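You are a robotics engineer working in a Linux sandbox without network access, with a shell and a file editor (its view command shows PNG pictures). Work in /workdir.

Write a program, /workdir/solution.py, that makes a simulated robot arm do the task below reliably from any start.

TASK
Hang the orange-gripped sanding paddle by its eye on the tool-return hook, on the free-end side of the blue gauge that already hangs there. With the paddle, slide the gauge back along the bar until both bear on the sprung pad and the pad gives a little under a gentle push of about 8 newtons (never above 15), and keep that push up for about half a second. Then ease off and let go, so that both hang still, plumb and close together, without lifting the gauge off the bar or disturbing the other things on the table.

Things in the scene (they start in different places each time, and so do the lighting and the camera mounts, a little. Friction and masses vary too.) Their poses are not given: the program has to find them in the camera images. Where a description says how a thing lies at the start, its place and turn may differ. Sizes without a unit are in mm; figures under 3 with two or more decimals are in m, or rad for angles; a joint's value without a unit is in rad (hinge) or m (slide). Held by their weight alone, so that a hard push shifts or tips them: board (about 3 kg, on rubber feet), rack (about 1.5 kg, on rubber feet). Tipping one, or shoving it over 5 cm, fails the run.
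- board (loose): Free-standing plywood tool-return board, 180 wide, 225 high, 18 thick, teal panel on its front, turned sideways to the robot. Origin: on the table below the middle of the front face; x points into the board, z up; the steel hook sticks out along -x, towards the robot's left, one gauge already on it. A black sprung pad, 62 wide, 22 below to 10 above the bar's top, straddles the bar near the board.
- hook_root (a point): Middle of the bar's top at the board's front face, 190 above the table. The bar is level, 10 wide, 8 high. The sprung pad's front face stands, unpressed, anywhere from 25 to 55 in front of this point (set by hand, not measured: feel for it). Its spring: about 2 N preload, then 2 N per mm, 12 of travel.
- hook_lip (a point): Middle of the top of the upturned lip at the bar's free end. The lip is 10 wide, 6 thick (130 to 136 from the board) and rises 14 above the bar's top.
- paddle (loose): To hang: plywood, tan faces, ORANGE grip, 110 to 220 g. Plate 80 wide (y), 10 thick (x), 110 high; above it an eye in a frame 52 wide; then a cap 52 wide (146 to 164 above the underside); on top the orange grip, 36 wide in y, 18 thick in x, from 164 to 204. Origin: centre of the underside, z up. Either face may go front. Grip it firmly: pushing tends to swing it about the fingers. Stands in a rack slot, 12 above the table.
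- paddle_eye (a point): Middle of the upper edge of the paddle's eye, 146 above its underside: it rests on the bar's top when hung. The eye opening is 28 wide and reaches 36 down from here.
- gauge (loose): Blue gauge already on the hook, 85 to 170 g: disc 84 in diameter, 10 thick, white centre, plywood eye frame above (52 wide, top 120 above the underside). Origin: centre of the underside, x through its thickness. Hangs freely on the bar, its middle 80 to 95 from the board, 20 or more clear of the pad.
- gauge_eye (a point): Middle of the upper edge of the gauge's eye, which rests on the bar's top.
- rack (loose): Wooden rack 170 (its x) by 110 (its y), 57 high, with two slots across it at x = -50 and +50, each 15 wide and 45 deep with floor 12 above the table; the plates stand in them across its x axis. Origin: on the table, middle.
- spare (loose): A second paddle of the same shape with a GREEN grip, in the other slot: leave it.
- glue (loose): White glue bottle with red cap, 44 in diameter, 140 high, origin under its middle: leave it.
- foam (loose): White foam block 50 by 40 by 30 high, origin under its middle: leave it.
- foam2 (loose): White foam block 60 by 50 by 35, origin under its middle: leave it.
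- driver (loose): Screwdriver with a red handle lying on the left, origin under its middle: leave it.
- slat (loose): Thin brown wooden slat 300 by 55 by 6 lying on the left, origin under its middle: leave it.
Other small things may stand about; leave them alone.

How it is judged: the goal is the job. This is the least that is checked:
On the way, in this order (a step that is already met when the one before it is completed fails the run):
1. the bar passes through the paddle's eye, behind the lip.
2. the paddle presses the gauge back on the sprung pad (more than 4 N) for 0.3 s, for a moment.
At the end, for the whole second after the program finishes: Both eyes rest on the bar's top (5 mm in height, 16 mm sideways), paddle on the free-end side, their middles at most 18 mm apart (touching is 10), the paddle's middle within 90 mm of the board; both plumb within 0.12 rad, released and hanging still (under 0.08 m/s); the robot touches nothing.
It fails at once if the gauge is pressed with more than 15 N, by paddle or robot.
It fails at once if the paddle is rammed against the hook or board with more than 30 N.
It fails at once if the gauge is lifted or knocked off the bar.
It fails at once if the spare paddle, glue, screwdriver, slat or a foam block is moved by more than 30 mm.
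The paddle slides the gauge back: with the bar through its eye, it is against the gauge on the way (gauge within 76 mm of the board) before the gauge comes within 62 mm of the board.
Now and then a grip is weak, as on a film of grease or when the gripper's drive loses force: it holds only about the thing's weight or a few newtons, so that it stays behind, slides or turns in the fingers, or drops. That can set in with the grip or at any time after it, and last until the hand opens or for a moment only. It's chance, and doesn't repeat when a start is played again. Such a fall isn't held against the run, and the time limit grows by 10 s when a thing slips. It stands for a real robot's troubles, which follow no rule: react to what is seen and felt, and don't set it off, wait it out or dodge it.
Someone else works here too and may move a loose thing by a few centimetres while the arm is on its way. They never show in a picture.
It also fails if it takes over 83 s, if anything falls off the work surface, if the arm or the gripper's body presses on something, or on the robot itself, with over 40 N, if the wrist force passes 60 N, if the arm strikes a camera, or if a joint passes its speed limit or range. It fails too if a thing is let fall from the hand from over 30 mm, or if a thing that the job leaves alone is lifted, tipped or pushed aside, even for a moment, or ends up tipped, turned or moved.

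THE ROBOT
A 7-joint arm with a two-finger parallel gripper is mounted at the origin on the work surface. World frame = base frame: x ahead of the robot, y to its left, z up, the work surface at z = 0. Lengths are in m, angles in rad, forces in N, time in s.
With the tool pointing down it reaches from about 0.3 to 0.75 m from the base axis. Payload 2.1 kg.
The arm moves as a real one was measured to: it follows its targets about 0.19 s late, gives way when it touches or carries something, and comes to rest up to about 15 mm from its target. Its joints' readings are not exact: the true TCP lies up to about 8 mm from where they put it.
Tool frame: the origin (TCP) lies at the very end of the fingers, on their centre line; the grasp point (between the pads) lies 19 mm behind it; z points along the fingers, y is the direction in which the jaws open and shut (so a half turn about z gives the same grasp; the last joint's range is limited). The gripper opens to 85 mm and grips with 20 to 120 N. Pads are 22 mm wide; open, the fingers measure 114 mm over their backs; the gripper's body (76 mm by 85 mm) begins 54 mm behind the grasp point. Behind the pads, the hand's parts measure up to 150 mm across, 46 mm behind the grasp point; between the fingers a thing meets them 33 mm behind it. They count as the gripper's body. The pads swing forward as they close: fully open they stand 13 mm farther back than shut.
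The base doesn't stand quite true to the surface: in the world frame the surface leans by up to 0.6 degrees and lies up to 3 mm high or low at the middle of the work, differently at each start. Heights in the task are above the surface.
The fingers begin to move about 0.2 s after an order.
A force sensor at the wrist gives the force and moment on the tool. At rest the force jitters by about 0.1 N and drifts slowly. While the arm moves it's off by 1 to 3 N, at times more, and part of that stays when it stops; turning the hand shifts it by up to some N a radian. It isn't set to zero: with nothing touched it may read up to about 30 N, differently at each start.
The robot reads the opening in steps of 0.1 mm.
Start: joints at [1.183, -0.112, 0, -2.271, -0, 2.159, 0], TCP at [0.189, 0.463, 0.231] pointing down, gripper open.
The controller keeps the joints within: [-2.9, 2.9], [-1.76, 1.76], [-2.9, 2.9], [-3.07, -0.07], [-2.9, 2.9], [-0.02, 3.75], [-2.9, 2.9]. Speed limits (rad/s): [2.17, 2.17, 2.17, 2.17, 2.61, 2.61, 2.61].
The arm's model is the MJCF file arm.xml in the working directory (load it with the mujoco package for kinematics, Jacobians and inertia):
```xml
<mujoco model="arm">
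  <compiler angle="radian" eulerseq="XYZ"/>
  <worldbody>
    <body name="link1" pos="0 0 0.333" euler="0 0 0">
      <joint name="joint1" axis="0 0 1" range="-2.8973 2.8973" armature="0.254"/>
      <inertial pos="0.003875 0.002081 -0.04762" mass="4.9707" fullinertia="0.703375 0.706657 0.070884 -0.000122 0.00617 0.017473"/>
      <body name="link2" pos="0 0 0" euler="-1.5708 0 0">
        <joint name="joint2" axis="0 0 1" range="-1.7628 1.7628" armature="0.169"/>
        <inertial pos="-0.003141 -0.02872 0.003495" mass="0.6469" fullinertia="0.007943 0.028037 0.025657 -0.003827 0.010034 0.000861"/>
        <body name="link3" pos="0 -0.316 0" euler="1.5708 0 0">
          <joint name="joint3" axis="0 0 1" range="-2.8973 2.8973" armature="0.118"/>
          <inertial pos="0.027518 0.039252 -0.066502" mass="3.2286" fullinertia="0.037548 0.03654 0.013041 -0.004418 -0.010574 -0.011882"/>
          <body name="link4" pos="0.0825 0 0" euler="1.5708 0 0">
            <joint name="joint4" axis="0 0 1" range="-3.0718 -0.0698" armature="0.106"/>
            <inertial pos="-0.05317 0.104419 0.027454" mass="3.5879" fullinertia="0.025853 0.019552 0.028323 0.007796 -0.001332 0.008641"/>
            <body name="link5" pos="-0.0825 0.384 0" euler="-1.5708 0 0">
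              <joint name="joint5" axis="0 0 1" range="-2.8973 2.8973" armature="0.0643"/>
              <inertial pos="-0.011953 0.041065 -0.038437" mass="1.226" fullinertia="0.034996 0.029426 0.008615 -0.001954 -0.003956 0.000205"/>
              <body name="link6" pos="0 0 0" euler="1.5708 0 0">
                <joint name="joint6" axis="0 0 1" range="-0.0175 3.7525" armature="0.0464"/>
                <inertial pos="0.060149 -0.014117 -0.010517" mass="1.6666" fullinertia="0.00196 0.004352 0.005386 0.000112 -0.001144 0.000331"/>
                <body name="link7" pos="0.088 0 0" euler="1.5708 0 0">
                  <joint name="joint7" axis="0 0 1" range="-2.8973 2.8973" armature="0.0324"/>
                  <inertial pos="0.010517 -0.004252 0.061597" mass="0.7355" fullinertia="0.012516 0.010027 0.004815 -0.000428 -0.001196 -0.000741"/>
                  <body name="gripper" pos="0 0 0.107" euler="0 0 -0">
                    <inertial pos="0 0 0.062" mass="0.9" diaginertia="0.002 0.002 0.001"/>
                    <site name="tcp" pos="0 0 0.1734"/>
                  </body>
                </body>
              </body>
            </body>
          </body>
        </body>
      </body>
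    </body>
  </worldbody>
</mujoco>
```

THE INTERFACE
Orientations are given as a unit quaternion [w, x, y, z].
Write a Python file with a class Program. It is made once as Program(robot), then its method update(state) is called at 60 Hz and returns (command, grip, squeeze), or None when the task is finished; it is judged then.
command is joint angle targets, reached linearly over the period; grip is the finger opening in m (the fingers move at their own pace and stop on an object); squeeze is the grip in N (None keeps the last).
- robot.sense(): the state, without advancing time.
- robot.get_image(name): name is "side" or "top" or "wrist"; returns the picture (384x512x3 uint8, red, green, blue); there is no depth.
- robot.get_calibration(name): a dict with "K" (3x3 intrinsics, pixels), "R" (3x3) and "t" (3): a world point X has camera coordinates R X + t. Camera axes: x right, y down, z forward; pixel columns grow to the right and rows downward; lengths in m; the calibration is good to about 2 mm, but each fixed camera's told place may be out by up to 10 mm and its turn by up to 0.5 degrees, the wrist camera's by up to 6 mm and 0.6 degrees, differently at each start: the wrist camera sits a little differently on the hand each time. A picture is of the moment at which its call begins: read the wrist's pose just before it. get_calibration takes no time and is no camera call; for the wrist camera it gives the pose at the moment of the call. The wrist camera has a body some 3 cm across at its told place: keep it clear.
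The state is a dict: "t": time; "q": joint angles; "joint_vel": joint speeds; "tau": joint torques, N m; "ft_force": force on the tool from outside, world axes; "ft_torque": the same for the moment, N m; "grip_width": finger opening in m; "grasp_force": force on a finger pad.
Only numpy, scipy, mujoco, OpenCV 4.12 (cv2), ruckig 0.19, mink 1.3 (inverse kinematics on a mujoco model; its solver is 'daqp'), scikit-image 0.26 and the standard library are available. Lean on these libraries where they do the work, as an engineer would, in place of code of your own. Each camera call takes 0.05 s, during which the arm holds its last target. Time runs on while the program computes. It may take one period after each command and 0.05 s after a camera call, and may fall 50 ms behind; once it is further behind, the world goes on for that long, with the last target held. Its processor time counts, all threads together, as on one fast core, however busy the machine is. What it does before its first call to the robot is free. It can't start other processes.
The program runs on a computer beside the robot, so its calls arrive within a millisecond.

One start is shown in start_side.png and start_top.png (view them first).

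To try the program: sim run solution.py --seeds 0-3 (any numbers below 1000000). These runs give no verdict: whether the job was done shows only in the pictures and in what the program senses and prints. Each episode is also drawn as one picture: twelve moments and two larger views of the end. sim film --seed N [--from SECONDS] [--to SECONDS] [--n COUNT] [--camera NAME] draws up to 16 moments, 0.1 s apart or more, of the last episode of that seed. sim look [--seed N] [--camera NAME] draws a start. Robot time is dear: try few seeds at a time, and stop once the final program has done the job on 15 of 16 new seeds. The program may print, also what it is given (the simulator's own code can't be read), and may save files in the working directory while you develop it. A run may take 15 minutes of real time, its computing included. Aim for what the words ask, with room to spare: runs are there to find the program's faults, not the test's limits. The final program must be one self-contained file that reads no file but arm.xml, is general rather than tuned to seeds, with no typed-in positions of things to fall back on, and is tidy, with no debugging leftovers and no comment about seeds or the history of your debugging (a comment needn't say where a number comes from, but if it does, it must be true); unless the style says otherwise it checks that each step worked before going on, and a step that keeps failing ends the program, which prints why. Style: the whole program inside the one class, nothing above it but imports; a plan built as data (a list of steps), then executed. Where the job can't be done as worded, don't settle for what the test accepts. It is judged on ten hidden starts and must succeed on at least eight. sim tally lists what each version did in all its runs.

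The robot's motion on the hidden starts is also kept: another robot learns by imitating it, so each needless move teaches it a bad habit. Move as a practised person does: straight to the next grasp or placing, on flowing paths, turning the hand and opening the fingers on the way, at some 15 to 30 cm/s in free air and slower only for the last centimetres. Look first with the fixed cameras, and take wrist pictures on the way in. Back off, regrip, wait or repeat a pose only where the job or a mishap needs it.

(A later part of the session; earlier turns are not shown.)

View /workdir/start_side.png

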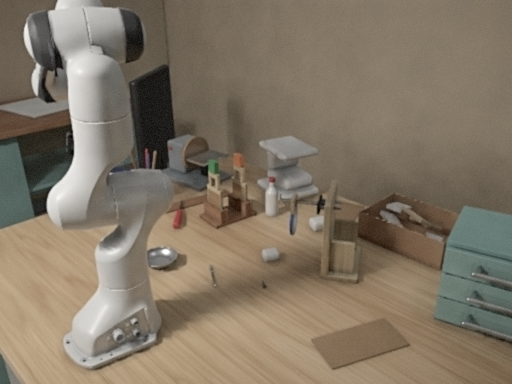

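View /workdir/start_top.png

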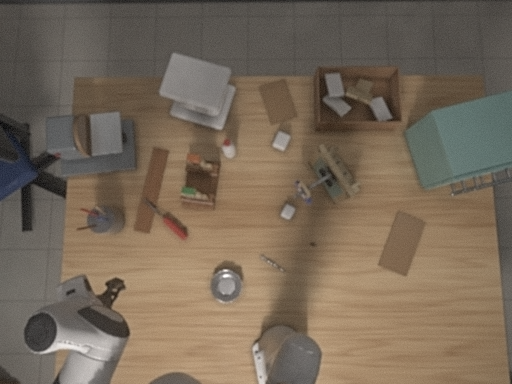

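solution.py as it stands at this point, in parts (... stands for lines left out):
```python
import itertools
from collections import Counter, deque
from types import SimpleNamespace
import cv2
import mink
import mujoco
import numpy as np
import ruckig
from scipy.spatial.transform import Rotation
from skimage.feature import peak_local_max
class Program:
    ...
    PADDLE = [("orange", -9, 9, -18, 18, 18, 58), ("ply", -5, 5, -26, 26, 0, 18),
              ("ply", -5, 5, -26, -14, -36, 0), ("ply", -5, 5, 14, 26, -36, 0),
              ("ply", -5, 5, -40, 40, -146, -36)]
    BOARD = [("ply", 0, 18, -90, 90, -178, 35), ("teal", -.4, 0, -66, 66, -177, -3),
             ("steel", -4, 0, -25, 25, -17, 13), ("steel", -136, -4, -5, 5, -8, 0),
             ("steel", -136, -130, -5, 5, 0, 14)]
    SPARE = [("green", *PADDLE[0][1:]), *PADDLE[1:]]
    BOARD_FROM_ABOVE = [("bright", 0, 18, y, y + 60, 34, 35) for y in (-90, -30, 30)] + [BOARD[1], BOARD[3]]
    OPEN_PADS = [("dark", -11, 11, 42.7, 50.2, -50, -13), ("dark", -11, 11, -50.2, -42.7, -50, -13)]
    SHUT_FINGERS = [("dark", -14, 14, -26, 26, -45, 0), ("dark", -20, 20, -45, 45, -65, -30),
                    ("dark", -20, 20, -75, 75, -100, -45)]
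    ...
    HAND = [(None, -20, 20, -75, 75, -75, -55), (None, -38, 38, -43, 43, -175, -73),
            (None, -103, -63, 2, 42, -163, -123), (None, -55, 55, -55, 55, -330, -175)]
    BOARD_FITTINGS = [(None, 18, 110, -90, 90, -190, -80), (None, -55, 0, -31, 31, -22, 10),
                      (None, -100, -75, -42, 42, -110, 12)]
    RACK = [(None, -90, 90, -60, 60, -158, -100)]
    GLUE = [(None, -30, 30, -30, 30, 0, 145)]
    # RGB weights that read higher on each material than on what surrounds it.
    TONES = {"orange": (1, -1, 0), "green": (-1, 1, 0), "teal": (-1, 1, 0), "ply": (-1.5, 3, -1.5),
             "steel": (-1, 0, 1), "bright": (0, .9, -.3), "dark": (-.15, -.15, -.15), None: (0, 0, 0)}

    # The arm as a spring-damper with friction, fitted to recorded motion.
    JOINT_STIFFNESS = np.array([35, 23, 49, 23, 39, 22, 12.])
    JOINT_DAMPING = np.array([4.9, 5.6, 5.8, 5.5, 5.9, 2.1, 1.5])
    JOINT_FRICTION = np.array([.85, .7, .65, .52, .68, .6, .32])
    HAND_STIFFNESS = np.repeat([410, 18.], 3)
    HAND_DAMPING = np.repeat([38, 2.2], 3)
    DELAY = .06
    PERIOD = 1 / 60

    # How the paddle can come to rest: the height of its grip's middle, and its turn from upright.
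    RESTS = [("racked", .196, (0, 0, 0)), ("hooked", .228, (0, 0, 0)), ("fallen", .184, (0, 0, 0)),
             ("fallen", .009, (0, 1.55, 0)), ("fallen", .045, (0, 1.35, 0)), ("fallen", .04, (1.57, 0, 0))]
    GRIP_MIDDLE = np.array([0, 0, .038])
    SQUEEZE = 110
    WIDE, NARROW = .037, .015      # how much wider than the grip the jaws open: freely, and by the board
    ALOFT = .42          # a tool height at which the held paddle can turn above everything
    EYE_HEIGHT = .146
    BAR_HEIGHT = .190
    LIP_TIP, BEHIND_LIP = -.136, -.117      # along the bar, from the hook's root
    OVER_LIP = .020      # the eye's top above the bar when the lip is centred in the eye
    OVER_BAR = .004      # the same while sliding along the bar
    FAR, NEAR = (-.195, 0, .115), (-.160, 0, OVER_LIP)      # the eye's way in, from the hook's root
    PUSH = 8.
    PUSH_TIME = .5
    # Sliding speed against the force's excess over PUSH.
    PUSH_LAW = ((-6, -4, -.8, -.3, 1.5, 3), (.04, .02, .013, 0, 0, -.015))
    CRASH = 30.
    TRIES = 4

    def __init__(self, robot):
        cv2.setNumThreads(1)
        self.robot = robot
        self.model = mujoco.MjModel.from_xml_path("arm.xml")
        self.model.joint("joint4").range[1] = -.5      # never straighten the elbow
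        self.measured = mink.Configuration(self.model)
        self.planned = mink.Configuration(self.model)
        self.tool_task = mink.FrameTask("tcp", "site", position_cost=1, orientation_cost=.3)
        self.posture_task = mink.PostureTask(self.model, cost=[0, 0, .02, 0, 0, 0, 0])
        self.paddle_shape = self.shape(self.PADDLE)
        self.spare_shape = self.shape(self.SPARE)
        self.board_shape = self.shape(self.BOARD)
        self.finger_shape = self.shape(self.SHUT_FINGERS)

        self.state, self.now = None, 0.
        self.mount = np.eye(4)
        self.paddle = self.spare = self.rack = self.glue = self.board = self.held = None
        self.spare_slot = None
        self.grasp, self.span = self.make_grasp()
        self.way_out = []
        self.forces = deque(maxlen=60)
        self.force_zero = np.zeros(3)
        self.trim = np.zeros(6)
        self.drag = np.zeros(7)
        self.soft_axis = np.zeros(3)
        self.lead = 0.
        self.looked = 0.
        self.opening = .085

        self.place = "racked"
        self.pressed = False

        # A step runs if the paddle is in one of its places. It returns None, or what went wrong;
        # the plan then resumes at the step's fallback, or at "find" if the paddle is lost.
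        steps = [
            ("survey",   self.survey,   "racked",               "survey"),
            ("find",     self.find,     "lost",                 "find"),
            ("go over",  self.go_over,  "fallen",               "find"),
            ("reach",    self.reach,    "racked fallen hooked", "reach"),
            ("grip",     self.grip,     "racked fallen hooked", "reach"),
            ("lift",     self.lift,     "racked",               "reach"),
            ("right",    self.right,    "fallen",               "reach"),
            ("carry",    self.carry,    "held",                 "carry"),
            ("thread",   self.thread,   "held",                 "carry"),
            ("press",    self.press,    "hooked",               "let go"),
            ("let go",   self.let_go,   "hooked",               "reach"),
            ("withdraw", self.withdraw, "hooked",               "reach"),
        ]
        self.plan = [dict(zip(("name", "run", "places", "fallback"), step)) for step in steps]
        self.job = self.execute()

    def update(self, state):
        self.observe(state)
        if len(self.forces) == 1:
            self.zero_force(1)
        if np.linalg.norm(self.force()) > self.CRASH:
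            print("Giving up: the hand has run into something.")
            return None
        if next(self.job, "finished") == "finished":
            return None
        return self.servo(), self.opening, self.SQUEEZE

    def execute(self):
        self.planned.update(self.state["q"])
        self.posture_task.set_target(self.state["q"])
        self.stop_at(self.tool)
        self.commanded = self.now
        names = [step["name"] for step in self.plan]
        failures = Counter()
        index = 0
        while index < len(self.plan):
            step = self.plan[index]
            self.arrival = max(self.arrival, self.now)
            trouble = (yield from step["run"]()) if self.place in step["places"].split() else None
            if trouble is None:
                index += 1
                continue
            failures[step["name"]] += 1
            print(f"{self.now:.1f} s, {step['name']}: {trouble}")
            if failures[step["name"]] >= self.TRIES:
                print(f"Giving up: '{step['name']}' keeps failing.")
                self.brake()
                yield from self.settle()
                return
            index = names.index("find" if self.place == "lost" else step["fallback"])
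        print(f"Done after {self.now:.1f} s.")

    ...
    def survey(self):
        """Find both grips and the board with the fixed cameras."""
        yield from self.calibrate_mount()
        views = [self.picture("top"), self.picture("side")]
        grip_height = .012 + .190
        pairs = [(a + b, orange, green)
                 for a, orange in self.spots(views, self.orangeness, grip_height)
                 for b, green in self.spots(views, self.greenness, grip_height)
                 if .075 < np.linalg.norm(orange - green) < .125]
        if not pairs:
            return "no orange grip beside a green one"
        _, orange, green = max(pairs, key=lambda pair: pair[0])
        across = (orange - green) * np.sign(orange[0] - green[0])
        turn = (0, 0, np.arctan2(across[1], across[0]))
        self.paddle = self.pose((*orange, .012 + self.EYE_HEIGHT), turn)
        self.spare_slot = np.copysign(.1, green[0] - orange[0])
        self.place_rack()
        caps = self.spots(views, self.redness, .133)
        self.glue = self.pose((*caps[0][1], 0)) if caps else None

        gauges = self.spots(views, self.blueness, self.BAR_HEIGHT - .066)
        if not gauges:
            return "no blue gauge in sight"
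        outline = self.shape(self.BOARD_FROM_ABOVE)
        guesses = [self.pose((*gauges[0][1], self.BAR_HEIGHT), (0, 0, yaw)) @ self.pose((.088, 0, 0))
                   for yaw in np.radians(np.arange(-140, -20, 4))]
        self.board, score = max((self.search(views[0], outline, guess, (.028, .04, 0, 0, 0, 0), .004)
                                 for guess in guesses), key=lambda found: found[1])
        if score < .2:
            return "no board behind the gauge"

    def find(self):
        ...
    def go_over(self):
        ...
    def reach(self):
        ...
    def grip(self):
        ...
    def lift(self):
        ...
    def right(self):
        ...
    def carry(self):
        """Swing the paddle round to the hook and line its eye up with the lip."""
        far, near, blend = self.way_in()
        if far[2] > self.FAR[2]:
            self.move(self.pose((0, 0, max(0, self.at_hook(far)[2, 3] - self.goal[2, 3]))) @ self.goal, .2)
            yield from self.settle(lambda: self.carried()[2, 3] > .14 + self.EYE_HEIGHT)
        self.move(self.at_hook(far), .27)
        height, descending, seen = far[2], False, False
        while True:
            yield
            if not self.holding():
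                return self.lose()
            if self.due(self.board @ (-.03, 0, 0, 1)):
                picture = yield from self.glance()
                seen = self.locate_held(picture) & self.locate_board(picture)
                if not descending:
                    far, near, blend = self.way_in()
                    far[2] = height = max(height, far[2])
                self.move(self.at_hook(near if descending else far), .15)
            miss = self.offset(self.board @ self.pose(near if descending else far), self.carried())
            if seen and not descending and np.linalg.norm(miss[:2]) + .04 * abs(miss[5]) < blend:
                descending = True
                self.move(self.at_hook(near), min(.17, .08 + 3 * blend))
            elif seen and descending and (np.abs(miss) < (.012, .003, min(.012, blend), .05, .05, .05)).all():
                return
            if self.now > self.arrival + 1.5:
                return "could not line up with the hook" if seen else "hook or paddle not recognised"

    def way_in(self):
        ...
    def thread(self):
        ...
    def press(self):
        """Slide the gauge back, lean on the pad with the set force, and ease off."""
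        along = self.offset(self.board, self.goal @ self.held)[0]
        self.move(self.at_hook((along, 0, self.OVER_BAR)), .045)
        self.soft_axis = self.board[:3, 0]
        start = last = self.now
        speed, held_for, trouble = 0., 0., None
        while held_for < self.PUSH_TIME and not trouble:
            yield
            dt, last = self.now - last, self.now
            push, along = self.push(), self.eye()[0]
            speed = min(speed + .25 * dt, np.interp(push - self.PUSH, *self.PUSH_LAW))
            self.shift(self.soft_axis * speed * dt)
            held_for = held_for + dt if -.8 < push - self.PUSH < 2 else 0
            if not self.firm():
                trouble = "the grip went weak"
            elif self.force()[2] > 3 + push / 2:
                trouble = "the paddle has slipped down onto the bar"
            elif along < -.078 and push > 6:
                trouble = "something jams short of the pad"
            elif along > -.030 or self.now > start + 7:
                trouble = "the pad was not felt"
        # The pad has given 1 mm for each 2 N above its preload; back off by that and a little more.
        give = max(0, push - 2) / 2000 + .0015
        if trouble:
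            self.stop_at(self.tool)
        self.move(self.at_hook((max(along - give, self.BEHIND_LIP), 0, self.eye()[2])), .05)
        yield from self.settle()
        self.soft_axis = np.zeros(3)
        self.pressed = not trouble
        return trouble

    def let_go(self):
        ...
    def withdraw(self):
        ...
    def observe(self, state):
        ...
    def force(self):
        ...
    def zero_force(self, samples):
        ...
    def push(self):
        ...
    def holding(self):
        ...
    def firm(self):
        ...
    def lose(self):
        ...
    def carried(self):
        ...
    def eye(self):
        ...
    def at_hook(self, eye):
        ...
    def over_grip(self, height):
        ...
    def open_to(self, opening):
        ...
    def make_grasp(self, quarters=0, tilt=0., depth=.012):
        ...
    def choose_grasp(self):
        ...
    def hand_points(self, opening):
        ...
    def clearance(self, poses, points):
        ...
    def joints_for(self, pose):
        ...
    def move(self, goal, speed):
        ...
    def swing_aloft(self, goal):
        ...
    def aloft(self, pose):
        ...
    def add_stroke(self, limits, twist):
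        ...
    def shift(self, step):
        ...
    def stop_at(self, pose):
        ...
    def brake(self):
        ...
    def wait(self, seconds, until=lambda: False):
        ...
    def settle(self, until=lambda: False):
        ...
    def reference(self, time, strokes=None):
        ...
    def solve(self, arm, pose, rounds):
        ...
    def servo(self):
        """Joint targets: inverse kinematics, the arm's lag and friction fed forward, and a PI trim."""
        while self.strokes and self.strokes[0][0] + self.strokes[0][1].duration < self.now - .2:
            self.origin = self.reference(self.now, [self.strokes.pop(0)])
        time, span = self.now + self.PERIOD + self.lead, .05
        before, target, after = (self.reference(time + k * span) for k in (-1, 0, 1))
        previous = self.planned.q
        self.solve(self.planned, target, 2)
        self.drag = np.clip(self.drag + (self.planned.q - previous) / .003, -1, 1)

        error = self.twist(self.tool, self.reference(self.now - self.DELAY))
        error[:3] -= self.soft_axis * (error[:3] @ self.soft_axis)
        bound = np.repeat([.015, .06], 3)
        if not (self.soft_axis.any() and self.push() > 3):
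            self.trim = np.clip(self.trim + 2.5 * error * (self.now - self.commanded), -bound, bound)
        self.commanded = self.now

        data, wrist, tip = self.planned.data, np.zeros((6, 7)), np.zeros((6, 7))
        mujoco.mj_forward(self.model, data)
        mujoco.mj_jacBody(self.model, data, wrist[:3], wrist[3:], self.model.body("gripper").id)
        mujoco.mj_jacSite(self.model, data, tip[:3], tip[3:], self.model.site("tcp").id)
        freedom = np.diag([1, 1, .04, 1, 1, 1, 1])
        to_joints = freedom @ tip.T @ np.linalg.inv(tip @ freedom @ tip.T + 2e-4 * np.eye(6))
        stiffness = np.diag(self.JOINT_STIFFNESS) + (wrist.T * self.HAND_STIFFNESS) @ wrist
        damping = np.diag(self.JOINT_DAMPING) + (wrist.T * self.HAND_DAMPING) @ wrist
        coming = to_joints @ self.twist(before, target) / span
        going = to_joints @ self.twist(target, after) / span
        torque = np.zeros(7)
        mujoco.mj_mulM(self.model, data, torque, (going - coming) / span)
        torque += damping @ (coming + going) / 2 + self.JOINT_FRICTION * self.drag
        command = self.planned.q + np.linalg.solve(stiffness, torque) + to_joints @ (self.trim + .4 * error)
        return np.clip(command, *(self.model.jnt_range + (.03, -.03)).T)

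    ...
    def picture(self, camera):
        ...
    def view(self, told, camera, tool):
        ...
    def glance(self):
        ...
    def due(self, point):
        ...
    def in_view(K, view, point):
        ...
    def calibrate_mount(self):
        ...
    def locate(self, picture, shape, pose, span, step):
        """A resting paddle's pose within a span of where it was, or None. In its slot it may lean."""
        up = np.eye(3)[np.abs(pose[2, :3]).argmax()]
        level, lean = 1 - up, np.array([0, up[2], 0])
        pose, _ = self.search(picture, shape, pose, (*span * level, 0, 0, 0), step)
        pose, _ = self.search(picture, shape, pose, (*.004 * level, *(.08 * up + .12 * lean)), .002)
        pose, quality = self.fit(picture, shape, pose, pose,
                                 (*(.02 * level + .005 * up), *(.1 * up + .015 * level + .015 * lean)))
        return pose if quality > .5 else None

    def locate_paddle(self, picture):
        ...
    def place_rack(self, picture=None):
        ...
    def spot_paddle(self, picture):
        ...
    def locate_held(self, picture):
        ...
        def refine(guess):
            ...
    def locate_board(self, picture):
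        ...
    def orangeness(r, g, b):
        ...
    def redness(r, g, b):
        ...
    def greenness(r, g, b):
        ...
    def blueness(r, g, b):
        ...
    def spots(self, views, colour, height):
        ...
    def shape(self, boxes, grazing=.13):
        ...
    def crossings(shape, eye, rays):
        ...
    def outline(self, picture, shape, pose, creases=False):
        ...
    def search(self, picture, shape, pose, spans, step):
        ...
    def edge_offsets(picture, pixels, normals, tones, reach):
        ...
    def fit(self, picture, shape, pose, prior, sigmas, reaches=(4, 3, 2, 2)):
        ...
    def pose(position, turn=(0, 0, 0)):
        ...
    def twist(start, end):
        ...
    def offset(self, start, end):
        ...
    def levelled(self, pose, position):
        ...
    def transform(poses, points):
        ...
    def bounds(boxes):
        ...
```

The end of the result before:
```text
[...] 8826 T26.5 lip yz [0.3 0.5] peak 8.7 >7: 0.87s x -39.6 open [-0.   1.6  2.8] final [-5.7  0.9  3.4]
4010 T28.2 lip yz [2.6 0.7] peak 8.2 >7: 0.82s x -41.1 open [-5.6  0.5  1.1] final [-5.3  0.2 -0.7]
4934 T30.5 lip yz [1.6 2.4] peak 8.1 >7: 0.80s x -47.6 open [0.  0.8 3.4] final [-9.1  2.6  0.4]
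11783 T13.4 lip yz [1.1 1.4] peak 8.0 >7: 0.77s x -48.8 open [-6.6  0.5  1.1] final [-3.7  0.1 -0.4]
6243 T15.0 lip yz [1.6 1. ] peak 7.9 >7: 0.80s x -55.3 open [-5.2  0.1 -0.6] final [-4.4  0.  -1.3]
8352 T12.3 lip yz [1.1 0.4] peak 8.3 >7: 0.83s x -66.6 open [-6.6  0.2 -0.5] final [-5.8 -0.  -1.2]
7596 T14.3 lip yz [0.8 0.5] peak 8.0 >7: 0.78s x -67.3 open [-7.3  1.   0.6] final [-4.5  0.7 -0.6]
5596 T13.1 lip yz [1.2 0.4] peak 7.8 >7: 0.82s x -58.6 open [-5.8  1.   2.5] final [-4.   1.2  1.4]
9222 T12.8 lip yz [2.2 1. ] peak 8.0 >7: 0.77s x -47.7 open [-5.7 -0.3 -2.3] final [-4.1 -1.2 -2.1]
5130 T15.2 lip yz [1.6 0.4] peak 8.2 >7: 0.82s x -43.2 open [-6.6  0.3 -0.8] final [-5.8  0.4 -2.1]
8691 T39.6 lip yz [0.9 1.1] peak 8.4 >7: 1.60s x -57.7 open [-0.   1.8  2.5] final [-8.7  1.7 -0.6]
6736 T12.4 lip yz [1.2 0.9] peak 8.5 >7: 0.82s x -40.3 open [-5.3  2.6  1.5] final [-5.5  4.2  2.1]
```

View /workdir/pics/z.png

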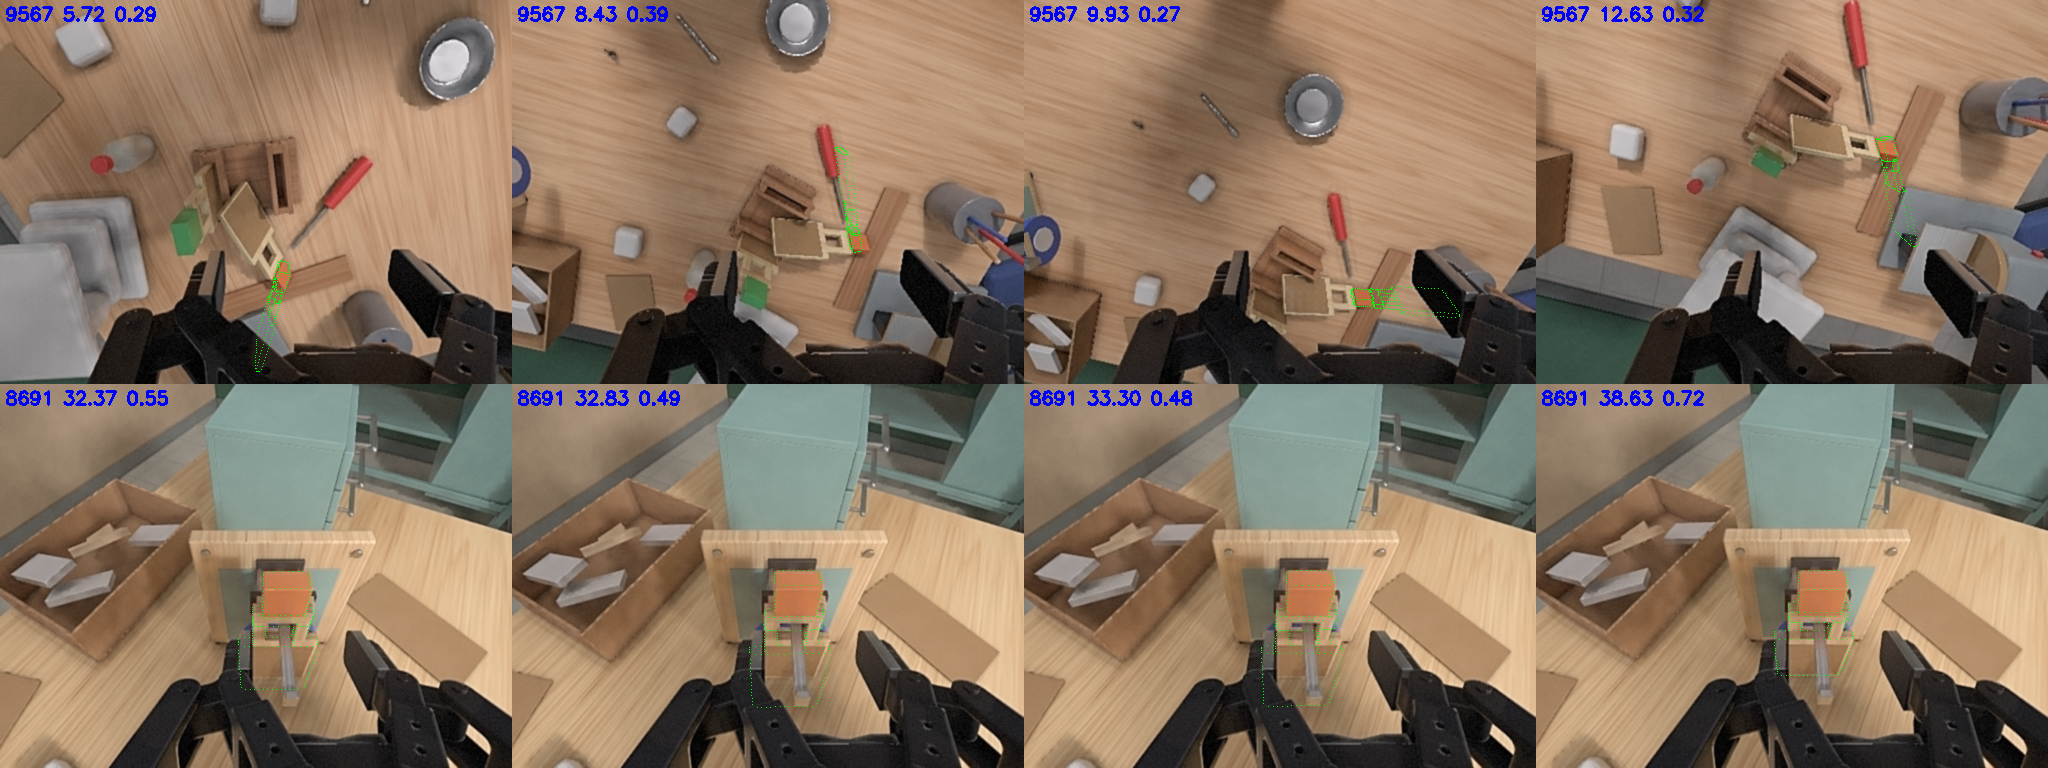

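```bash
cd /workdir; python - <<'E'
s=open('solution.py').read()
def rep(a,b):
    global s
    assert s.count(a)==1,(a,s.count(a)); s=s.replace(a,b)
def between(a,b,new):
    global s
    i=s.index(a); j=s.index(b,i); s=s[:i]+new+s[j:]
between("    # How the paddle can come to rest","    def __init__",'''    # Heights above the table.
    RACKED_EYE, BAR_HEIGHT, GAUGE_CENTRE, GLUE_CAP = .158, .190, .124, .133
    ALOFT = .42      # of the tool, where the held paddle can turn above everything
    # How the paddle can come to rest: the height of its grip's middle, and its turn from upright.
    RESTS = [("racked", .196, (0, 0, 0)), ("hooked", .228, (0, 0, 0)), ("fallen", .184, (0, 0, 0)),
             ("fallen", .009, (0, 1.55, 0)), ("fallen", .045, (0, 1.35, 0)), ("fallen", .015, (0, 1.9, 0)),
             ("fallen", .04, (1.57, 0, 0))]
    GRIP_MIDDLE = np.array([0, 0, .038])
    SQUEEZE = 110
    WIDE, NARROW = .037, .015      # how much wider than the grip the jaws open: freely, and by the board

    # Places from the hook's root: along the bar, above it, and the eye's way in.
    LIP_TIP, BEHIND_LIP, GAUGE_START = -.136, -.117, -.088
    OVER_LIP, OVER_BAR = .020, .004
    FAR, NEAR = (-.195, 0, .115), (-.160, 0, OVER_LIP)

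    PUSH = 8.
    PUSH_TIME = .5
    # Sliding speed against the force's excess over PUSH.
    PUSH_LAW = ((-6, -4, -.8, -.3, 1.5, 3), (.04, .02, .013, 0, 0, -.015))
    CRASH_FORCE = 30.
    TRIES = 4

''')
rep("self.CRASH:","self.CRASH_FORCE:")
rep("grip_height = .012 + .190","grip_height = self.RACKED_EYE + .044")
rep("(*orange, .012 + self.EYE_HEIGHT)","(*orange, self.RACKED_EYE)")
rep("self.redness, .133","self.redness, self.GLUE_CAP")
rep("self.blueness, self.BAR_HEIGHT - .066","self.blueness, self.GAUGE_CENTRE")
rep('''        guesses = [self.pose((*gauges[0][1], self.BAR_HEIGHT), (0, 0, yaw)) @ self.pose((.088, 0, 0))
                   for yaw''','''        guesses = [self.pose((*gauges[0][1], self.BAR_HEIGHT), (0, 0, yaw)) @ self.pose((-self.GAUGE_START, 0, 0))
                   for yaw''')
rep("lambda: self.carried()[2, 3] > .14 + self.EYE_HEIGHT","lambda: self.eye()[2] > .1")
rep("/ 2000 + .0015","/ 2000 + .0005")
rep("np.array([0, up[2], 0])",'np.array([0, up[2] * (self.place != "hooked"), 0])')
rep("# The arm as a spring-damper with friction, fitted to recorded motion.","# The arm as a spring-damper, fitted to recorded motion; friction is set a little below the fit.")
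between("        self.state, self.now = None, 0.","        # A step runs if",'''        # What is known of the scene and of the job.
        self.paddle = self.spare = self.rack = self.glue = self.board = None
        self.spare_slot = None      # the spare's offset from the racked paddle
        self.place = "racked"       # or "held", "hooked", "fallen", "lost"
        self.pressed = False
        self.mount = np.eye(4)      # correction to the wrist camera's place on the hand
        self.looked = 0.

        # The paddle in the tool frame: as intended, and as seen.
        self.grasp, self.span = self.make_grasp()
        self.held = self.grasp
        self.way_out = []
        self.opening = .085

        # Sensing and control.
        self.state = self.tool = None
        self.now = self.commanded = self.lead = 0.
        self.forces = deque(maxlen=60)
        self.force_zero = np.zeros(3)
        self.trim = np.zeros(6)
        self.drag = np.zeros(7)           # which way each joint's friction acts
        self.soft_axis = np.zeros(3)      # the direction in which the arm is left to give way
        self.stop_at(np.eye(4))

''')
rep("        self.commanded = self.now\n        names","        names")
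open('solution.py','w').write(s)
E
sed -n '385,$p' solution.py; awk 'length>120' solution.py; wc -l solution.py
```

```text
                trouble = "something jams short of the pad"
            elif along > -.030 or self.now > start + 7:
                trouble = "the pad was not felt"
        # The pad has given 1 mm for each 2 N above its preload; back off by that and a little more.
        give = max(0, push - 2) / 2000 + .0005
        if trouble:
            self.stop_at(self.tool)
        self.move(self.at_hook((max(along - give, self.BEHIND_LIP), 0, self.eye()[2])), .05)
        yield from self.settle()
        self.soft_axis = np.zeros(3)
        self.pressed = not trouble
        return trouble

    def let_go(self):
        """Lower the eye until it rests on the bar, and open the fingers."""
        if self.holding():
            self.zero_force(6)
            self.move(self.pose((0, 0, -self.eye()[2] - .005)) @ self.goal, .016)
            yield from self.settle(lambda: self.force()[2] > .8)
        self.stop_at(self.tool)
        self.paddle = self.board @ self.pose((self.eye()[0], 0, 0))
        yield from self.open_to(self.span + self.NARROW)
        if not self.pressed:
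            return "taking a new grip to press again"

    def withdraw(self):
        """Rise clear and check that the paddle hangs where it was left."""
        left = self.paddle
        self.move(self.goal @ self.pose((0, 0, -.07)), .15)
        yield from self.settle()
        for _ in range(3):
            seen = self.locate_paddle((yield from self.glance()))
            if seen and (np.abs(self.offset(left, self.paddle)[:5]) < (.006, .008, .008, .08, .08)).all():
                return
            yield from self.wait(.4)
        self.pressed = False
        return "the paddle does not hang plumb against the gauge"

    # ------------------------------------------------------------------- hand

    def observe(self, state):
        # The motion's clock waits out long pauses for thought, so that the target never leaps.
        self.now += min(state["t"] - self.state["t"], .1) if self.state else 0
        self.state = state
        self.measured.update(state["q"])
        self.tool = self.measured.get_transform_frame_to_world("tcp", "site").as_matrix()
        self.forces.append(state["ft_force"])

    def force(self):
        return np.mean(list(self.forces)[-5:], axis=0) - self.force_zero

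    def zero_force(self, samples):
        self.force_zero = np.mean(list(self.forces)[-samples:], axis=0)

    def push(self):
        return -self.force() @ self.board[:3, 0]

    def holding(self):
        return self.state["grip_width"] > .012

    def firm(self):
        return self.holding() and self.state["grasp_force"] > self.SQUEEZE / 2

    def lose(self):
        self.brake()
        self.paddle, self.place = self.carried(), "lost"
        return "the paddle fell"

    def carried(self):
        return self.tool @ self.held

    def eye(self):
        """Where the held paddle's eye is, from the hook's root."""
        return self.offset(self.board, self.carried())[:3]

    def at_hook(self, eye):
        """The tool pose that puts the held paddle's eye there."""
        return self.board @ self.pose(eye) @ self.inverse(self.held)

    def over_grip(self, height):
        return self.paddle @ self.inverse(self.grasp) @ self.pose((0, 0, -height))

    def open_to(self, opening):
        self.opening = opening
        yield from self.wait(1.5, lambda: self.state["grip_width"] > opening - .006)

    # ----------------------------------------------------------------- grasps

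    def make_grasp(self, quarters=0, tilt=0., depth=.012):
        """The paddle in the tool frame and the width gripped. By default the hand comes from
        above and closes across the grip's thickness, where a push cannot swing the paddle."""
        above = self.pose(self.GRIP_MIDDLE, np.array([1, 1, 0]) * np.pi / np.sqrt(2))
        tool = (above @ self.pose((0, 0, 0), (0, 0, quarters * np.pi / 2))
                @ self.pose((0, 0, 0), (0, tilt, 0)) @ self.pose((0, 0, depth)))
        return self.inverse(tool), .036 if quarters % 2 else .018

    def choose_grasp(self):
        """The least tilted grasp on the fallen paddle that is free and reachable, there and at the hook."""
        options = []
        for face, quarters, tilt, depth in itertools.product(
                (0, np.pi), range(4), np.radians([0, 30, -30, 55, -55, 68, -68, 80, -80]), (.012, .002, -.002)):
            paddle = self.paddle @ self.pose((0, 0, 0), (0, 0, face))
            grasp, span = self.make_grasp(quarters, tilt, depth)
            take, hang = paddle @ self.inverse(grasp), self.board @ self.pose(self.NEAR) @ self.inverse(grasp)
            # To see the hook, the camera must be beside the paddle or look over it towards the board.
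            sees_hook = hang[2, 0] < .1 and (quarters % 2 == 0 or hang[:3, 2] @ self.board[:3, 0] > .4)
            if take[2, 2] < -.65 and sees_hook:
                options.append((2 * take[2, 2] + hang[2, 2] - 10 * depth, paddle, grasp, span, take, hang))
        points = self.paddle_shape.samples[::3, 0]
        floor = min(.005, self.transform(self.paddle[None], points)[..., 2].min())
        for _, paddle, grasp, span, take, hang in sorted(options, key=lambda option: option[0]):
            hand = self.hand_points(span + self.WIDE)
            way_in = take @ self.pose(np.linspace((0, 0, 0), (0, 0, -.1), 8))
            along_bar = self.board @ self.pose(np.linspace(self.NEAR, (-.04, 0, 0), 6)) @ self.inverse(grasp)
            stations = [take, way_in[-1], self.aloft(way_in[-1]), self.aloft(take), hang, along_bar[-1],
                        along_bar[-1] @ self.pose((0, 0, -.07)),
                        self.aloft(self.board @ self.pose(self.FAR) @ self.inverse(grasp))]
            if (self.transform(way_in, hand)[..., 2].min() < floor + .002 or self.clearance(way_in, hand) < .004
                    or self.clearance(along_bar, self.hand_points(span)) < .004
                    or any(self.joints_for(station) is None for station in stations)):
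                continue
            load = np.vstack([self.hand_points(span), self.transform(grasp[None], points)[0]])
            needed = min(.01, self.clearance(take[None], load) - .001)
            for distance, heading in [(0, 0), *itertools.product((.05, .1, .15), np.arange(8) * np.pi / 4)]:
                way_out = [(0, 0, .04), (distance * np.cos(heading), distance * np.sin(heading), 0), (0, 0, .2)]
                corners = np.cumsum([(0, 0, 0), *way_out], axis=0)
                path = np.linspace(corners[:-1], corners[1:], 10).reshape(-1, 3)
                if self.clearance(self.pose(path) @ take, load) > max(needed, 0):
                    self.paddle, self.grasp, self.span, self.way_out = paddle, grasp, span, way_out[:2]
                    return True
        return False

    def hand_points(self, opening):
        inner = 500 * opening
        fingers = [(None, -11, 11, inner, inner + 14, -55, 0), (None, -11, 11, -inner - 14, -inner, -55, 0)]
        return self.shape(self.HAND + fingers).samples[::2, 0]

    def clearance(self, poses, points):
        """The least distance from these tool points, at these tool poses, to the known things."""
        things = [(self.board, self.BOARD + self.BOARD_FITTINGS), (self.spare, self.SPARE),
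                  (self.rack, self.RACK), (self.glue, self.GLUE)]
        least = np.inf
        for pose, boxes in things:
            if pose is not None:
                local = self.transform(self.inverse(pose) @ poses, points).reshape(-1, 1, 3)
                low, high = self.bounds(boxes).transpose(2, 0, 1)
                least = min(least, np.linalg.norm(local - np.clip(local, low, high), axis=2).min())
        return least

    def joints_for(self, pose):
        """Joint angles for the pose, or None if it takes a joint's limit or a stretched elbow or wrist."""
        facing = np.arctan2(pose[1, 3], pose[0, 3])
        turn = np.arctan2(pose[1, 0] + pose[0, 1], pose[0, 0] - pose[1, 1])
        last = np.clip((facing - turn + np.pi) % (2 * np.pi) - np.pi, -2.8, 2.8)
        arm = mink.Configuration(self.model, np.array([facing, .1, 0, -2, 0, 2.1, last]))
        self.solve(arm, pose, 15)
        low, high = self.model.jnt_range.T
        if (np.linalg.norm(self.tool_task.compute_error(arm)) < .002 and .5 < arm.q[5] < 3 and arm.q[3] < -.9
                and (arm.q > low + .08).all() and (arm.q < high - .08).all()):
            return arm.q

    # ----------------------------------------------------------------- motion

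    def move(self, goal, speed):
        """Add a stroke to a new goal. Strokes overlap, which rounds the corners between them."""
        twist = self.twist(self.goal, goal)
        length = max(np.linalg.norm(twist[:3]), .2 * np.linalg.norm(twist[3:]))
        if length < 3e-4:
            return
        limits = ruckig.InputParameter(1)
        limits.target_position = [1]
        limits.max_velocity = [speed / length]
        limits.max_acceleration = [min(.7, 5 * speed) / length]
        limits.max_jerk = [min(3, 25 * speed) / length]
        self.add_stroke(limits, twist)

    def swing_aloft(self, goal):
        """Rise, then swing joint by joint to above the goal, however far the hand must turn."""
        self.move(self.aloft(self.goal), .25)
        yield from self.settle()
        start, end = self.planned.q, self.joints_for(self.aloft(goal))
        if end is None:
            return
        began, seconds = self.now, .6 + 1.3 * np.abs((end - start) * (1.5, 1.5, 1, 1.2, 1, 1, .8)).max()
        while self.now < began + seconds:
            yield
            share = .5 - .5 * np.cos(np.pi * min(1, (self.now - began) / seconds))
            self.planned.update(start + share * (end - start))
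            self.stop_at(self.planned.get_transform_frame_to_world("tcp", "site").as_matrix())

    def aloft(self, pose):
        return self.pose((0, 0, self.ALOFT - pose[2, 3])) @ pose

    def add_stroke(self, limits, twist):
        profile = ruckig.Trajectory(1)
        ruckig.Ruckig(1).calculate(limits, profile)
        self.strokes.append((self.now, profile, twist))
        self.goal = self.reference(np.inf)
        self.arrival = max(self.arrival, self.now + profile.duration + self.DELAY)

    def shift(self, step):
        self.origin = self.pose(step) @ self.origin
        self.goal = self.pose(step) @ self.goal

    def stop_at(self, pose):
        self.origin, self.goal, self.strokes, self.arrival = pose, pose, [], self.now

    def brake(self):
        """Drop the strokes under way and slow smoothly to a halt."""
        here = self.reference(self.now)
        velocity = self.twist(self.reference(self.now - .01), here) / .01
        limits = ruckig.InputParameter(1)
        limits.control_interface = ruckig.ControlInterface.Velocity
        limits.current_velocity, limits.max_acceleration, limits.max_jerk = [1], [8], [100]
        self.stop_at(here)
        self.add_stroke(limits, velocity)

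    def wait(self, seconds, until=lambda: False):
        end = self.now + seconds
        while self.now < end and not until():
            yield

    def settle(self, until=lambda: False):
        yield from self.wait(self.arrival - self.now, until)

    def reference(self, time, strokes=None):
        pose = self.origin.copy()
        for start, profile, twist in strokes or self.strokes:
            (share,), (rate,), _ = profile.at_time(min(max(time - start, 0), profile.duration))
            share += rate * min(time - start, 0)
            pose[:3, 3] += share * twist[:3]
            pose[:3, :3] = cv2.Rodrigues(share * twist[3:])[0] @ pose[:3, :3]
        return pose

    def solve(self, arm, pose, rounds):
        self.tool_task.set_target(mink.SE3.from_matrix(pose))
        for _ in range(rounds):
            arm.integrate_inplace(mink.solve_ik(arm, [self.tool_task, self.posture_task], 1, "daqp", 1e-4), 1)

    def servo(self):
        """Joint targets: inverse kinematics, the arm's lag and friction fed forward, and a PI trim."""
        while self.strokes and self.strokes[0][0] + self.strokes[0][1].duration < self.now - .2:
            self.origin = self.reference(self.now, [self.strokes.pop(0)])
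        time, span = self.now + self.PERIOD + self.lead, .05
        before, target, after = (self.reference(time + k * span) for k in (-1, 0, 1))
        previous = self.planned.q
        self.solve(self.planned, target, 2)
        self.drag = np.clip(self.drag + (self.planned.q - previous) / .003, -1, 1)

        error = self.twist(self.tool, self.reference(self.now - self.DELAY))
        error[:3] -= self.soft_axis * (error[:3] @ self.soft_axis)
        bound = np.repeat([.015, .06], 3)
        if not (self.soft_axis.any() and self.push() > 3):
            self.trim = np.clip(self.trim + 2.5 * error * (self.now - self.commanded), -bound, bound)
        self.commanded = self.now

        data, wrist, tip = self.planned.data, np.zeros((6, 7)), np.zeros((6, 7))
        mujoco.mj_forward(self.model, data)
        mujoco.mj_jacBody(self.model, data, wrist[:3], wrist[3:], self.model.body("gripper").id)
        mujoco.mj_jacSite(self.model, data, tip[:3], tip[3:], self.model.site("tcp").id)
        freedom = np.diag([1, 1, .04, 1, 1, 1, 1])
        to_joints = freedom @ tip.T @ np.linalg.inv(tip @ freedom @ tip.T + 2e-4 * np.eye(6))
        stiffness = np.diag(self.JOINT_STIFFNESS) + (wrist.T * self.HAND_STIFFNESS) @ wrist
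        damping = np.diag(self.JOINT_DAMPING) + (wrist.T * self.HAND_DAMPING) @ wrist
        coming = to_joints @ self.twist(before, target) / span
        going = to_joints @ self.twist(target, after) / span
        torque = np.zeros(7)
        mujoco.mj_mulM(self.model, data, torque, (going - coming) / span)
        torque += damping @ (coming + going) / 2 + self.JOINT_FRICTION * self.drag
        command = self.planned.q + np.linalg.solve(stiffness, torque) + to_joints @ (self.trim + .4 * error)
        return np.clip(command, *(self.model.jnt_range + (.03, -.03)).T)

    # ---------------------------------------------------------------- looking

    def picture(self, camera):
        self.observe(self.robot.sense())
        tool, told = self.tool, self.robot.get_calibration(camera)
        rgb = cv2.GaussianBlur(self.robot.get_image(camera).astype(np.float32), (0, 0), .7)
        self.observe(self.robot.sense())
        return SimpleNamespace(rgb=rgb, K=told["K"], view=self.view(told, camera, tool), tool=tool)

    def view(self, told, camera, tool):
        """The world in the camera's frame, with the wrist camera's mount corrected."""
        view = np.vstack([np.c_[told["R"], told["t"]], (0, 0, 0, 1)])
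        return view @ tool @ self.mount @ self.inverse(tool) if camera == "wrist" else view

    def glance(self):
        """A wrist picture on the move; the target runs ahead to bridge the camera's pause."""
        self.lead = .025
        yield
        self.lead, self.looked = 0., self.now
        return self.picture("wrist")
< truncated lines 293-311 >
...en, quality = self.fit(picture, pads, seen, picture.tool, [.004] * 3 + [.002] * 3, (3, 3))
        if quality > .3:
            self.mount = self.mount @ self.inverse(picture.tool) @ seen

    def locate(self, picture, shape, pose, span, step):
        """A resting paddle's pose within a span of where it was, or None. In its slot it may lean."""
        up = np.eye(3)[np.abs(pose[2, :3]).argmax()]
        level, lean = 1 - up, np.array([0, up[2] * (self.place != "hooked"), 0])
        pose, _ = self.search(picture, shape, pose, (*span * level, 0, 0, 0), step)
        pose, _ = self.search(picture, shape, pose, (*.004 * level, *(.08 * up + .12 * lean)), .002)
        pose, quality = self.fit(picture, shape, pose, pose,
                                 (*(.02 * level + .005 * up), *(.1 * up + .015 * level + .015 * lean)))
        return pose if quality > .5 else None

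    def locate_paddle(self, picture):
        """Refresh the paddle's pose, searching wider if it is not about where it was."""
        for span, step in (.04, .003), (.09, .005):
            if (pose := self.locate(picture, self.paddle_shape, self.paddle, span, step)) is not None:
                self.paddle = pose
                return True
        return False

    def place_rack(self, picture=None):
        """Place the rack and the spare by the racked paddle, and the spare exactly if it shows."""
        upright = self.levelled(self.paddle, self.paddle[:3, 3])
        self.rack, self.spare = (upright @ self.pose((share * self.spare_slot, 0, 0)) for share in (.5, 1))
        if picture and (pose := self.locate(picture, self.spare_shape, self.spare, .024, .003)) is not None:
            self.spare = pose

    def spot_paddle(self, picture):
        """Find the paddle anywhere in a picture, trying each way it can rest on each orange patch."""
        orange = cv2.GaussianBlur(self.orangeness(*cv2.split(picture.rgb)), (0, 0), 3)
        _, _, sizes, centres = cv2.connectedComponentsWithStats((orange > max(25, .65 * orange.max())).astype(np.uint8))
        camera, found = self.inverse(picture.view), []
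        for centre in centres[1:][np.argsort(-sizes[1:, cv2.CC_STAT_AREA])[:2]]:
            ray = camera[:3, :3] @ np.linalg.solve(picture.K, (*centre, 1))
            for place, height, turn in self.RESTS:
                middle = camera[:3, 3] + ray * (height - camera[2, 3]) / ray[2]
                x, y, _ = self.offset(self.rack if place == "racked" else self.board, self.pose(middle))[:3]
                if (place == "racked" and max(abs(x), abs(y)) > .09
                        or place == "hooked" and (x < -.135 or abs(y) > .02)):
                    continue
                facing = self.levelled(self.rack if place == "racked" else self.board, middle)
                guesses = [facing @ self.pose((0, 0, 0), (0, 0, yaw)) @ self.pose((0, 0, 0), turn)
                           @ self.pose(-self.GRIP_MIDDLE) for yaw in (np.arange(0, 6.28, .1) if place == "fallen" else [0])]
                level = np.abs(guesses[0][2, :3]) < .5
                ranked = sorted((self.search(picture, self.paddle_shape, guess, (*.006 * level, 0, 0, 0), .003)
                                 for guess in guesses), key=lambda result: -result[1])
                for guess, _ in ranked[:20]:
                    pose, quality = self.fit(picture, self.paddle_shape, guess, guess,
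                                             [.006] * 3 + [.05] * 3, (4, 2, 2, 2))
                    if quality > .6 and self.in_view(picture.K, picture.view, pose @ (0, 0, -.09, 1)):
                        found.append((quality + .15 * (place != "fallen"), place, pose))
        if found:
            _, self.place, self.paddle = max(found, key=lambda result: result[0])
        return bool(found)

    def locate_held(self, picture):
        """Follow the paddle in the fingers, where it can only slide and turn between the pads."""
        jaws = np.abs(self.grasp[1, :3]).round()
        free = 1 - jaws

        def refine(guess):
            return self.fit(picture, self.paddle_shape, guess, guess,
                            (*(.001 * jaws + .003 * free), *(.03 * jaws + .004 * free)), (3, 2, 2))

        known = picture.tool @ self.held
        pose, quality = refine(known)
        if quality < .6:
            slid, _ = self.search(picture, self.paddle_shape, known @ self.pose((0, 0, -.012)),
                                  (*free * (.015, .015, .021), *.3 * jaws), .0025)
            pose, quality = max((pose, quality + .03), refine(slid), key=lambda result: result[1])
        if quality > .42:
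            self.held = self.inverse(picture.tool) @ pose
        return quality > .42

    def locate_board(self, picture):
        """Refresh the board's pose, searching wider if it is not about where it was."""
        for span, turn, step in (.04, .17, .007), (.085, .35, .01):
            guess, _ = self.search(picture, self.board_shape, self.board, (span, span, 0, 0, 0, turn), step)
            pose, quality = self.fit(picture, self.board_shape, guess, self.levelled(guess, guess[:3, 3]),
                                     (.02, .02, .006, .01, .01, .1), (8, 5, 3, 2, 2))
            if quality > .5:
                self.board = pose
                return True
        return False

    @staticmethod
    def orangeness(r, g, b):
        return r - g - 2 * np.maximum(np.abs(r - 3 * g + 2 * b) - 15, 0) - 20

    @staticmethod
    def redness(r, g, b):
        return r - 2 * g + b - 10

    @staticmethod
    def greenness(r, g, b):
        return g - np.maximum(r, b)

    @staticmethod
    def blueness(r, g, b):
        blue = 300 * (b - g) / (r + g + b + 30)
        around = cv2.medianBlur(np.clip(blue + 128, 0, 255).astype(np.uint8), 21) - np.float32(128)
        return blue - around + np.minimum(blue, 0) / 2

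    def spots(self, views, colour, height):
        """Places within reach, best first, where both views show the colour at that height."""
        grid = np.stack(np.meshgrid(np.arange(.2, .8, .004), np.arange(-.6, .6, .004), [height], [1]), -1)[:, :, 0, 0]
        maps = []
        for picture in views:
            seen = grid @ (picture.K @ picture.view[:3]).T
            plane = cv2.remap(colour(*cv2.split(picture.rgb)), (seen[..., :2] / seen[..., 2:]).astype(np.float32),
                              None, cv2.INTER_LINEAR)
            maps.append(cv2.dilate(plane, np.ones((7, 7))))
        both = cv2.GaussianBlur(np.minimum(*maps) + np.maximum(*maps) / 4, (0, 0), 2.5)
        return [(both[i, j], grid[i, j, :2]) for i, j in peak_local_max(both, 8, threshold_abs=8, num_peaks=4)]

    # ---------------------------------------------------------- model fitting

    def shape(self, boxes, grazing=.13):
        """Sample points on the boxes' edges, each with its direction, two face normals and tone."""
        bounds = self.bounds(boxes)
        tones = np.array([self.TONES[box[0]] for box in boxes], float)
        samples, axes = [], np.eye(3)
        for middle, half, tone in zip(bounds.mean(2), np.ptp(bounds, axis=2) / 2, tones):
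            for k, a, b in itertools.product(np.flatnonzero(half > .0019), (-1, 1), (-1, 1)):
                one, other = a * axes[(k + 1) % 3], b * axes[(k + 2) % 3]
                count = int(np.clip(65 * np.sqrt(half[k]), 3, 14))
                samples += [(middle + half * (one + other + u * axes[k]), axes[k], one, other, tone)
                            for u in np.linspace(-1, 1, count + 2)[1:-1]]
        return SimpleNamespace(bounds=bounds, tones=tones, samples=np.array(samples), grazing=grazing)

    @staticmethod
    def crossings(shape, eye, rays):
        """How far along each ray it enters each box (infinity for a miss)."""
        ends = (shape.bounds - eye[:, None]) / rays[:, None, :, None]
        enter, leave = ends.min(3).max(2), ends.max(3).min(2)
        return np.where((enter < leave) & (leave > 0), enter, np.inf)

    def outline(self, picture, shape, pose, creases=False):
        """The visible edge samples: model points, pixels, outward normals in the picture, tones."""
        view = picture.view @ pose
        eye = self.inverse(view)[:3, 3]
        rays = shape.samples[:, 0] - eye
        facing = -np.einsum("nfk,nk->nf", shape.samples[:, 2:4], rays) / np.linalg.norm(rays, axis=1)[:, None]
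        use = (facing.max(1) > shape.grazing) & (creases | (facing.min(1) < shape.grazing))
        points, along, one, other, tones = shape.samples[use].transpose(1, 0, 2)
        rays, facing = rays[use], facing[use]
        outward = np.cross(rays, along)
        away = np.where(facing[:, :1] > facing[:, 1:], other, one)
        outward *= (np.sign((outward * away).sum(1)) / np.linalg.norm(outward, axis=1))[:, None]
        seen = points @ view[:3, :3].T + view[:3, 3]
        pixels = seen / seen[:, 2:] @ picture.K[:2].T
        normals = outward @ view[:2, :3].T
        normals /= np.linalg.norm(normals, axis=1)[:, None]

        beside = self.crossings(shape, eye, rays + outward * seen[:, 2:] * 1.5 / picture.K[0, 0])
        merges = (tones[:, None] == shape.tones).all(2) & (facing.min(1) < 0)[:, None]
        hidden = (beside < np.where(merges, np.inf, .97)).any(1)
        if shape is self.board_shape:
            for screen, place in (self.finger_shape, picture.tool), (self.paddle_shape, picture.tool @ self.held):
                local = self.inverse(place) @ pose
                hidden |= (self.crossings(screen, (local @ (*eye, 1))[:3], rays @ local[:3, :3].T) < 1).any(1)
        size = np.array(picture.rgb.shape[1::-1])
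        keep = ~hidden & (seen[:, 2] > .03) & (pixels > 4).all(1) & (pixels < size - 5).all(1)
        return points[keep], pixels[keep], normals[keep], tones[keep]

    def search(self, picture, shape, pose, spans, step):
        """The pose on a grid around this one whose outline best lies on colour edges, and its score."""
        points, _, normals, tones = self.outline(picture, shape, pose)
        if len(points) < 12:
            return pose, 0
        steps = np.repeat([step, step / np.linalg.norm(points, axis=1).mean()], 3)
        axes = [np.linspace(-span, span, 2 * int(np.ceil(span / d)) + 1) for span, d in zip(spans, steps)]
        grid = np.stack(np.meshgrid(*axes), -1).reshape(-1, 6)
        poses = pose @ self.pose(grid[:, :3], grid[:, 3:])
        blur = max(.7, .45 * step * picture.K[0, 0] / np.linalg.norm((picture.view @ pose)[:3, 3]))
        soft = cv2.GaussianBlur(picture.rgb, (0, 0), blur)
        projections = (picture.K @ picture.view[:3] @ poses).astype(np.float32)
        u, v, depth = (projections[:, k, :3] @ points.T.astype(np.float32) + projections[:, k, 3:] for k in range(3))
        du, dv = (normals.T * (blur + .7)).astype(np.float32)
        inside, outside = (cv2.remap(soft, u / depth + side * du, v / depth + side * dv, cv2.INTER_LINEAR,
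                                     borderMode=cv2.BORDER_REPLICATE) for side in (-1, 1))
        scores = np.tanh(np.einsum("mnc,nc->mn", inside - outside, tones.astype(np.float32)) / 15).mean(1)
        return poses[scores.argmax()], scores.max()

    @staticmethod
    def edge_offsets(picture, pixels, normals, tones, reach):
        """The distance to the best edge along each normal, and its weight. Colour tells edges
        apart from afar but is blurred, so within two pixels the sharper brightness counts too."""
        offsets = np.arange(-reach - 2, reach + 3)
        line = (pixels[:, None] + offsets[:, None] * normals[:, None]).astype(np.float32)
        colours = cv2.remap(picture.rgb, line, None, cv2.INTER_LINEAR, borderMode=cv2.BORDER_REPLICATE)
        change = colours[:, :-2] - colours[:, 2:]
        if reach > 2:
            strength = np.einsum("nkc,nc->nk", change, tones)
        else:
            strength = np.sqrt((.3 * change.mean(2)) ** 2 + 3 * change.var(2))
        best = (strength[:, 1:-1] * np.exp(-.5 * (offsets[2:-2] / reach) ** 2)).argmax(1)
        left, peak, right = (strength[np.arange(len(best)), best + k] for k in range(3))
        fraction = np.clip(.5 * (left - right) / np.minimum(left - 2 * peak + right, -1e-3), -1, 1)
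        return best - reach + fraction, np.clip((peak - 1.5) / 5, 0, 1)

    def fit(self, picture, shape, pose, prior, sigmas, reaches=(4, 3, 2, 2)):
        """Pull the model's edges onto the picture's. Returns the pose and the share of edges matched."""
        belief = np.diag(np.asarray(sigmas, float) ** -2)
        for reach in reaches:
            points, pixels, normals, tones = self.outline(picture, shape, pose, creases=reach <= 2)
            if len(points) < 12:
                return pose, 0
            distances, weights = self.edge_offsets(picture, pixels, normals, tones, reach)
            view = picture.view @ pose
            seen = points @ view[:3, :3].T + view[:3, 3]
            slopes = np.c_[normals, -(normals * seen[:, :2]).sum(1) / seen[:, 2]] * picture.K[0, 0] / seen[:, 2:]
            slopes = slopes @ view[:3, :3]
            jacobian = np.c_[slopes, np.cross(points, slopes)]
            pull, change = belief @ self.offset(pose, prior), np.zeros(6)
            for scale in np.geomspace(reach, max(reach / 5, .8), 4):
                weighted = jacobian.T * .5 * weights / (1 + ((jacobian @ change - distances) / scale) ** 2) ** 2
                change = np.linalg.solve(weighted @ jacobian + belief, weighted @ distances + pull)
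            pose = pose @ self.pose(change[:3], change[3:])
        return pose, weights @ (np.abs(jacobian @ change - distances) < 1.2) / max(len(points), len(shape.samples) / 6)

    # --------------------------------------------------------------- geometry

    @staticmethod
    def pose(position, turn=(0, 0, 0)):
        position = np.asarray(position, float)
        pose = np.tile(np.eye(4), position.shape[:-1] + (1, 1))
        pose[..., :3, :3] = Rotation.from_rotvec(np.array(turn, float)).as_matrix()
        pose[..., :3, 3] = position
        return pose

    inverse = staticmethod(np.linalg.inv)

    @staticmethod
    def twist(start, end):
        """The shift and turn from one pose to another, in world axes."""
        return np.r_[end[:3, 3] - start[:3, 3], Rotation.from_matrix(end[:3, :3] @ start[:3, :3].T).as_rotvec()]

    def offset(self, start, end):
        """The same in the first pose's axes."""
        return self.twist(np.eye(4), self.inverse(start) @ end)

    def levelled(self, pose, position):
        """An upright frame at the position, facing as the pose does."""
        return self.pose(position, (0, 0, np.arctan2(pose[1, 0], pose[0, 0])))

    @staticmethod
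    def transform(poses, points):
        return points @ poses[:, :3, :3].transpose(0, 2, 1) + poses[:, None, :3, 3]

    @staticmethod
    def bounds(boxes):
        return np.array([box[1:] for box in boxes]).reshape(-1, 3, 2) / 1000
                           @ self.pose(-self.GRIP_MIDDLE) for yaw in (np.arange(0, 6.28, .1) if place == "fallen" else [0])]
949 solution.py
```

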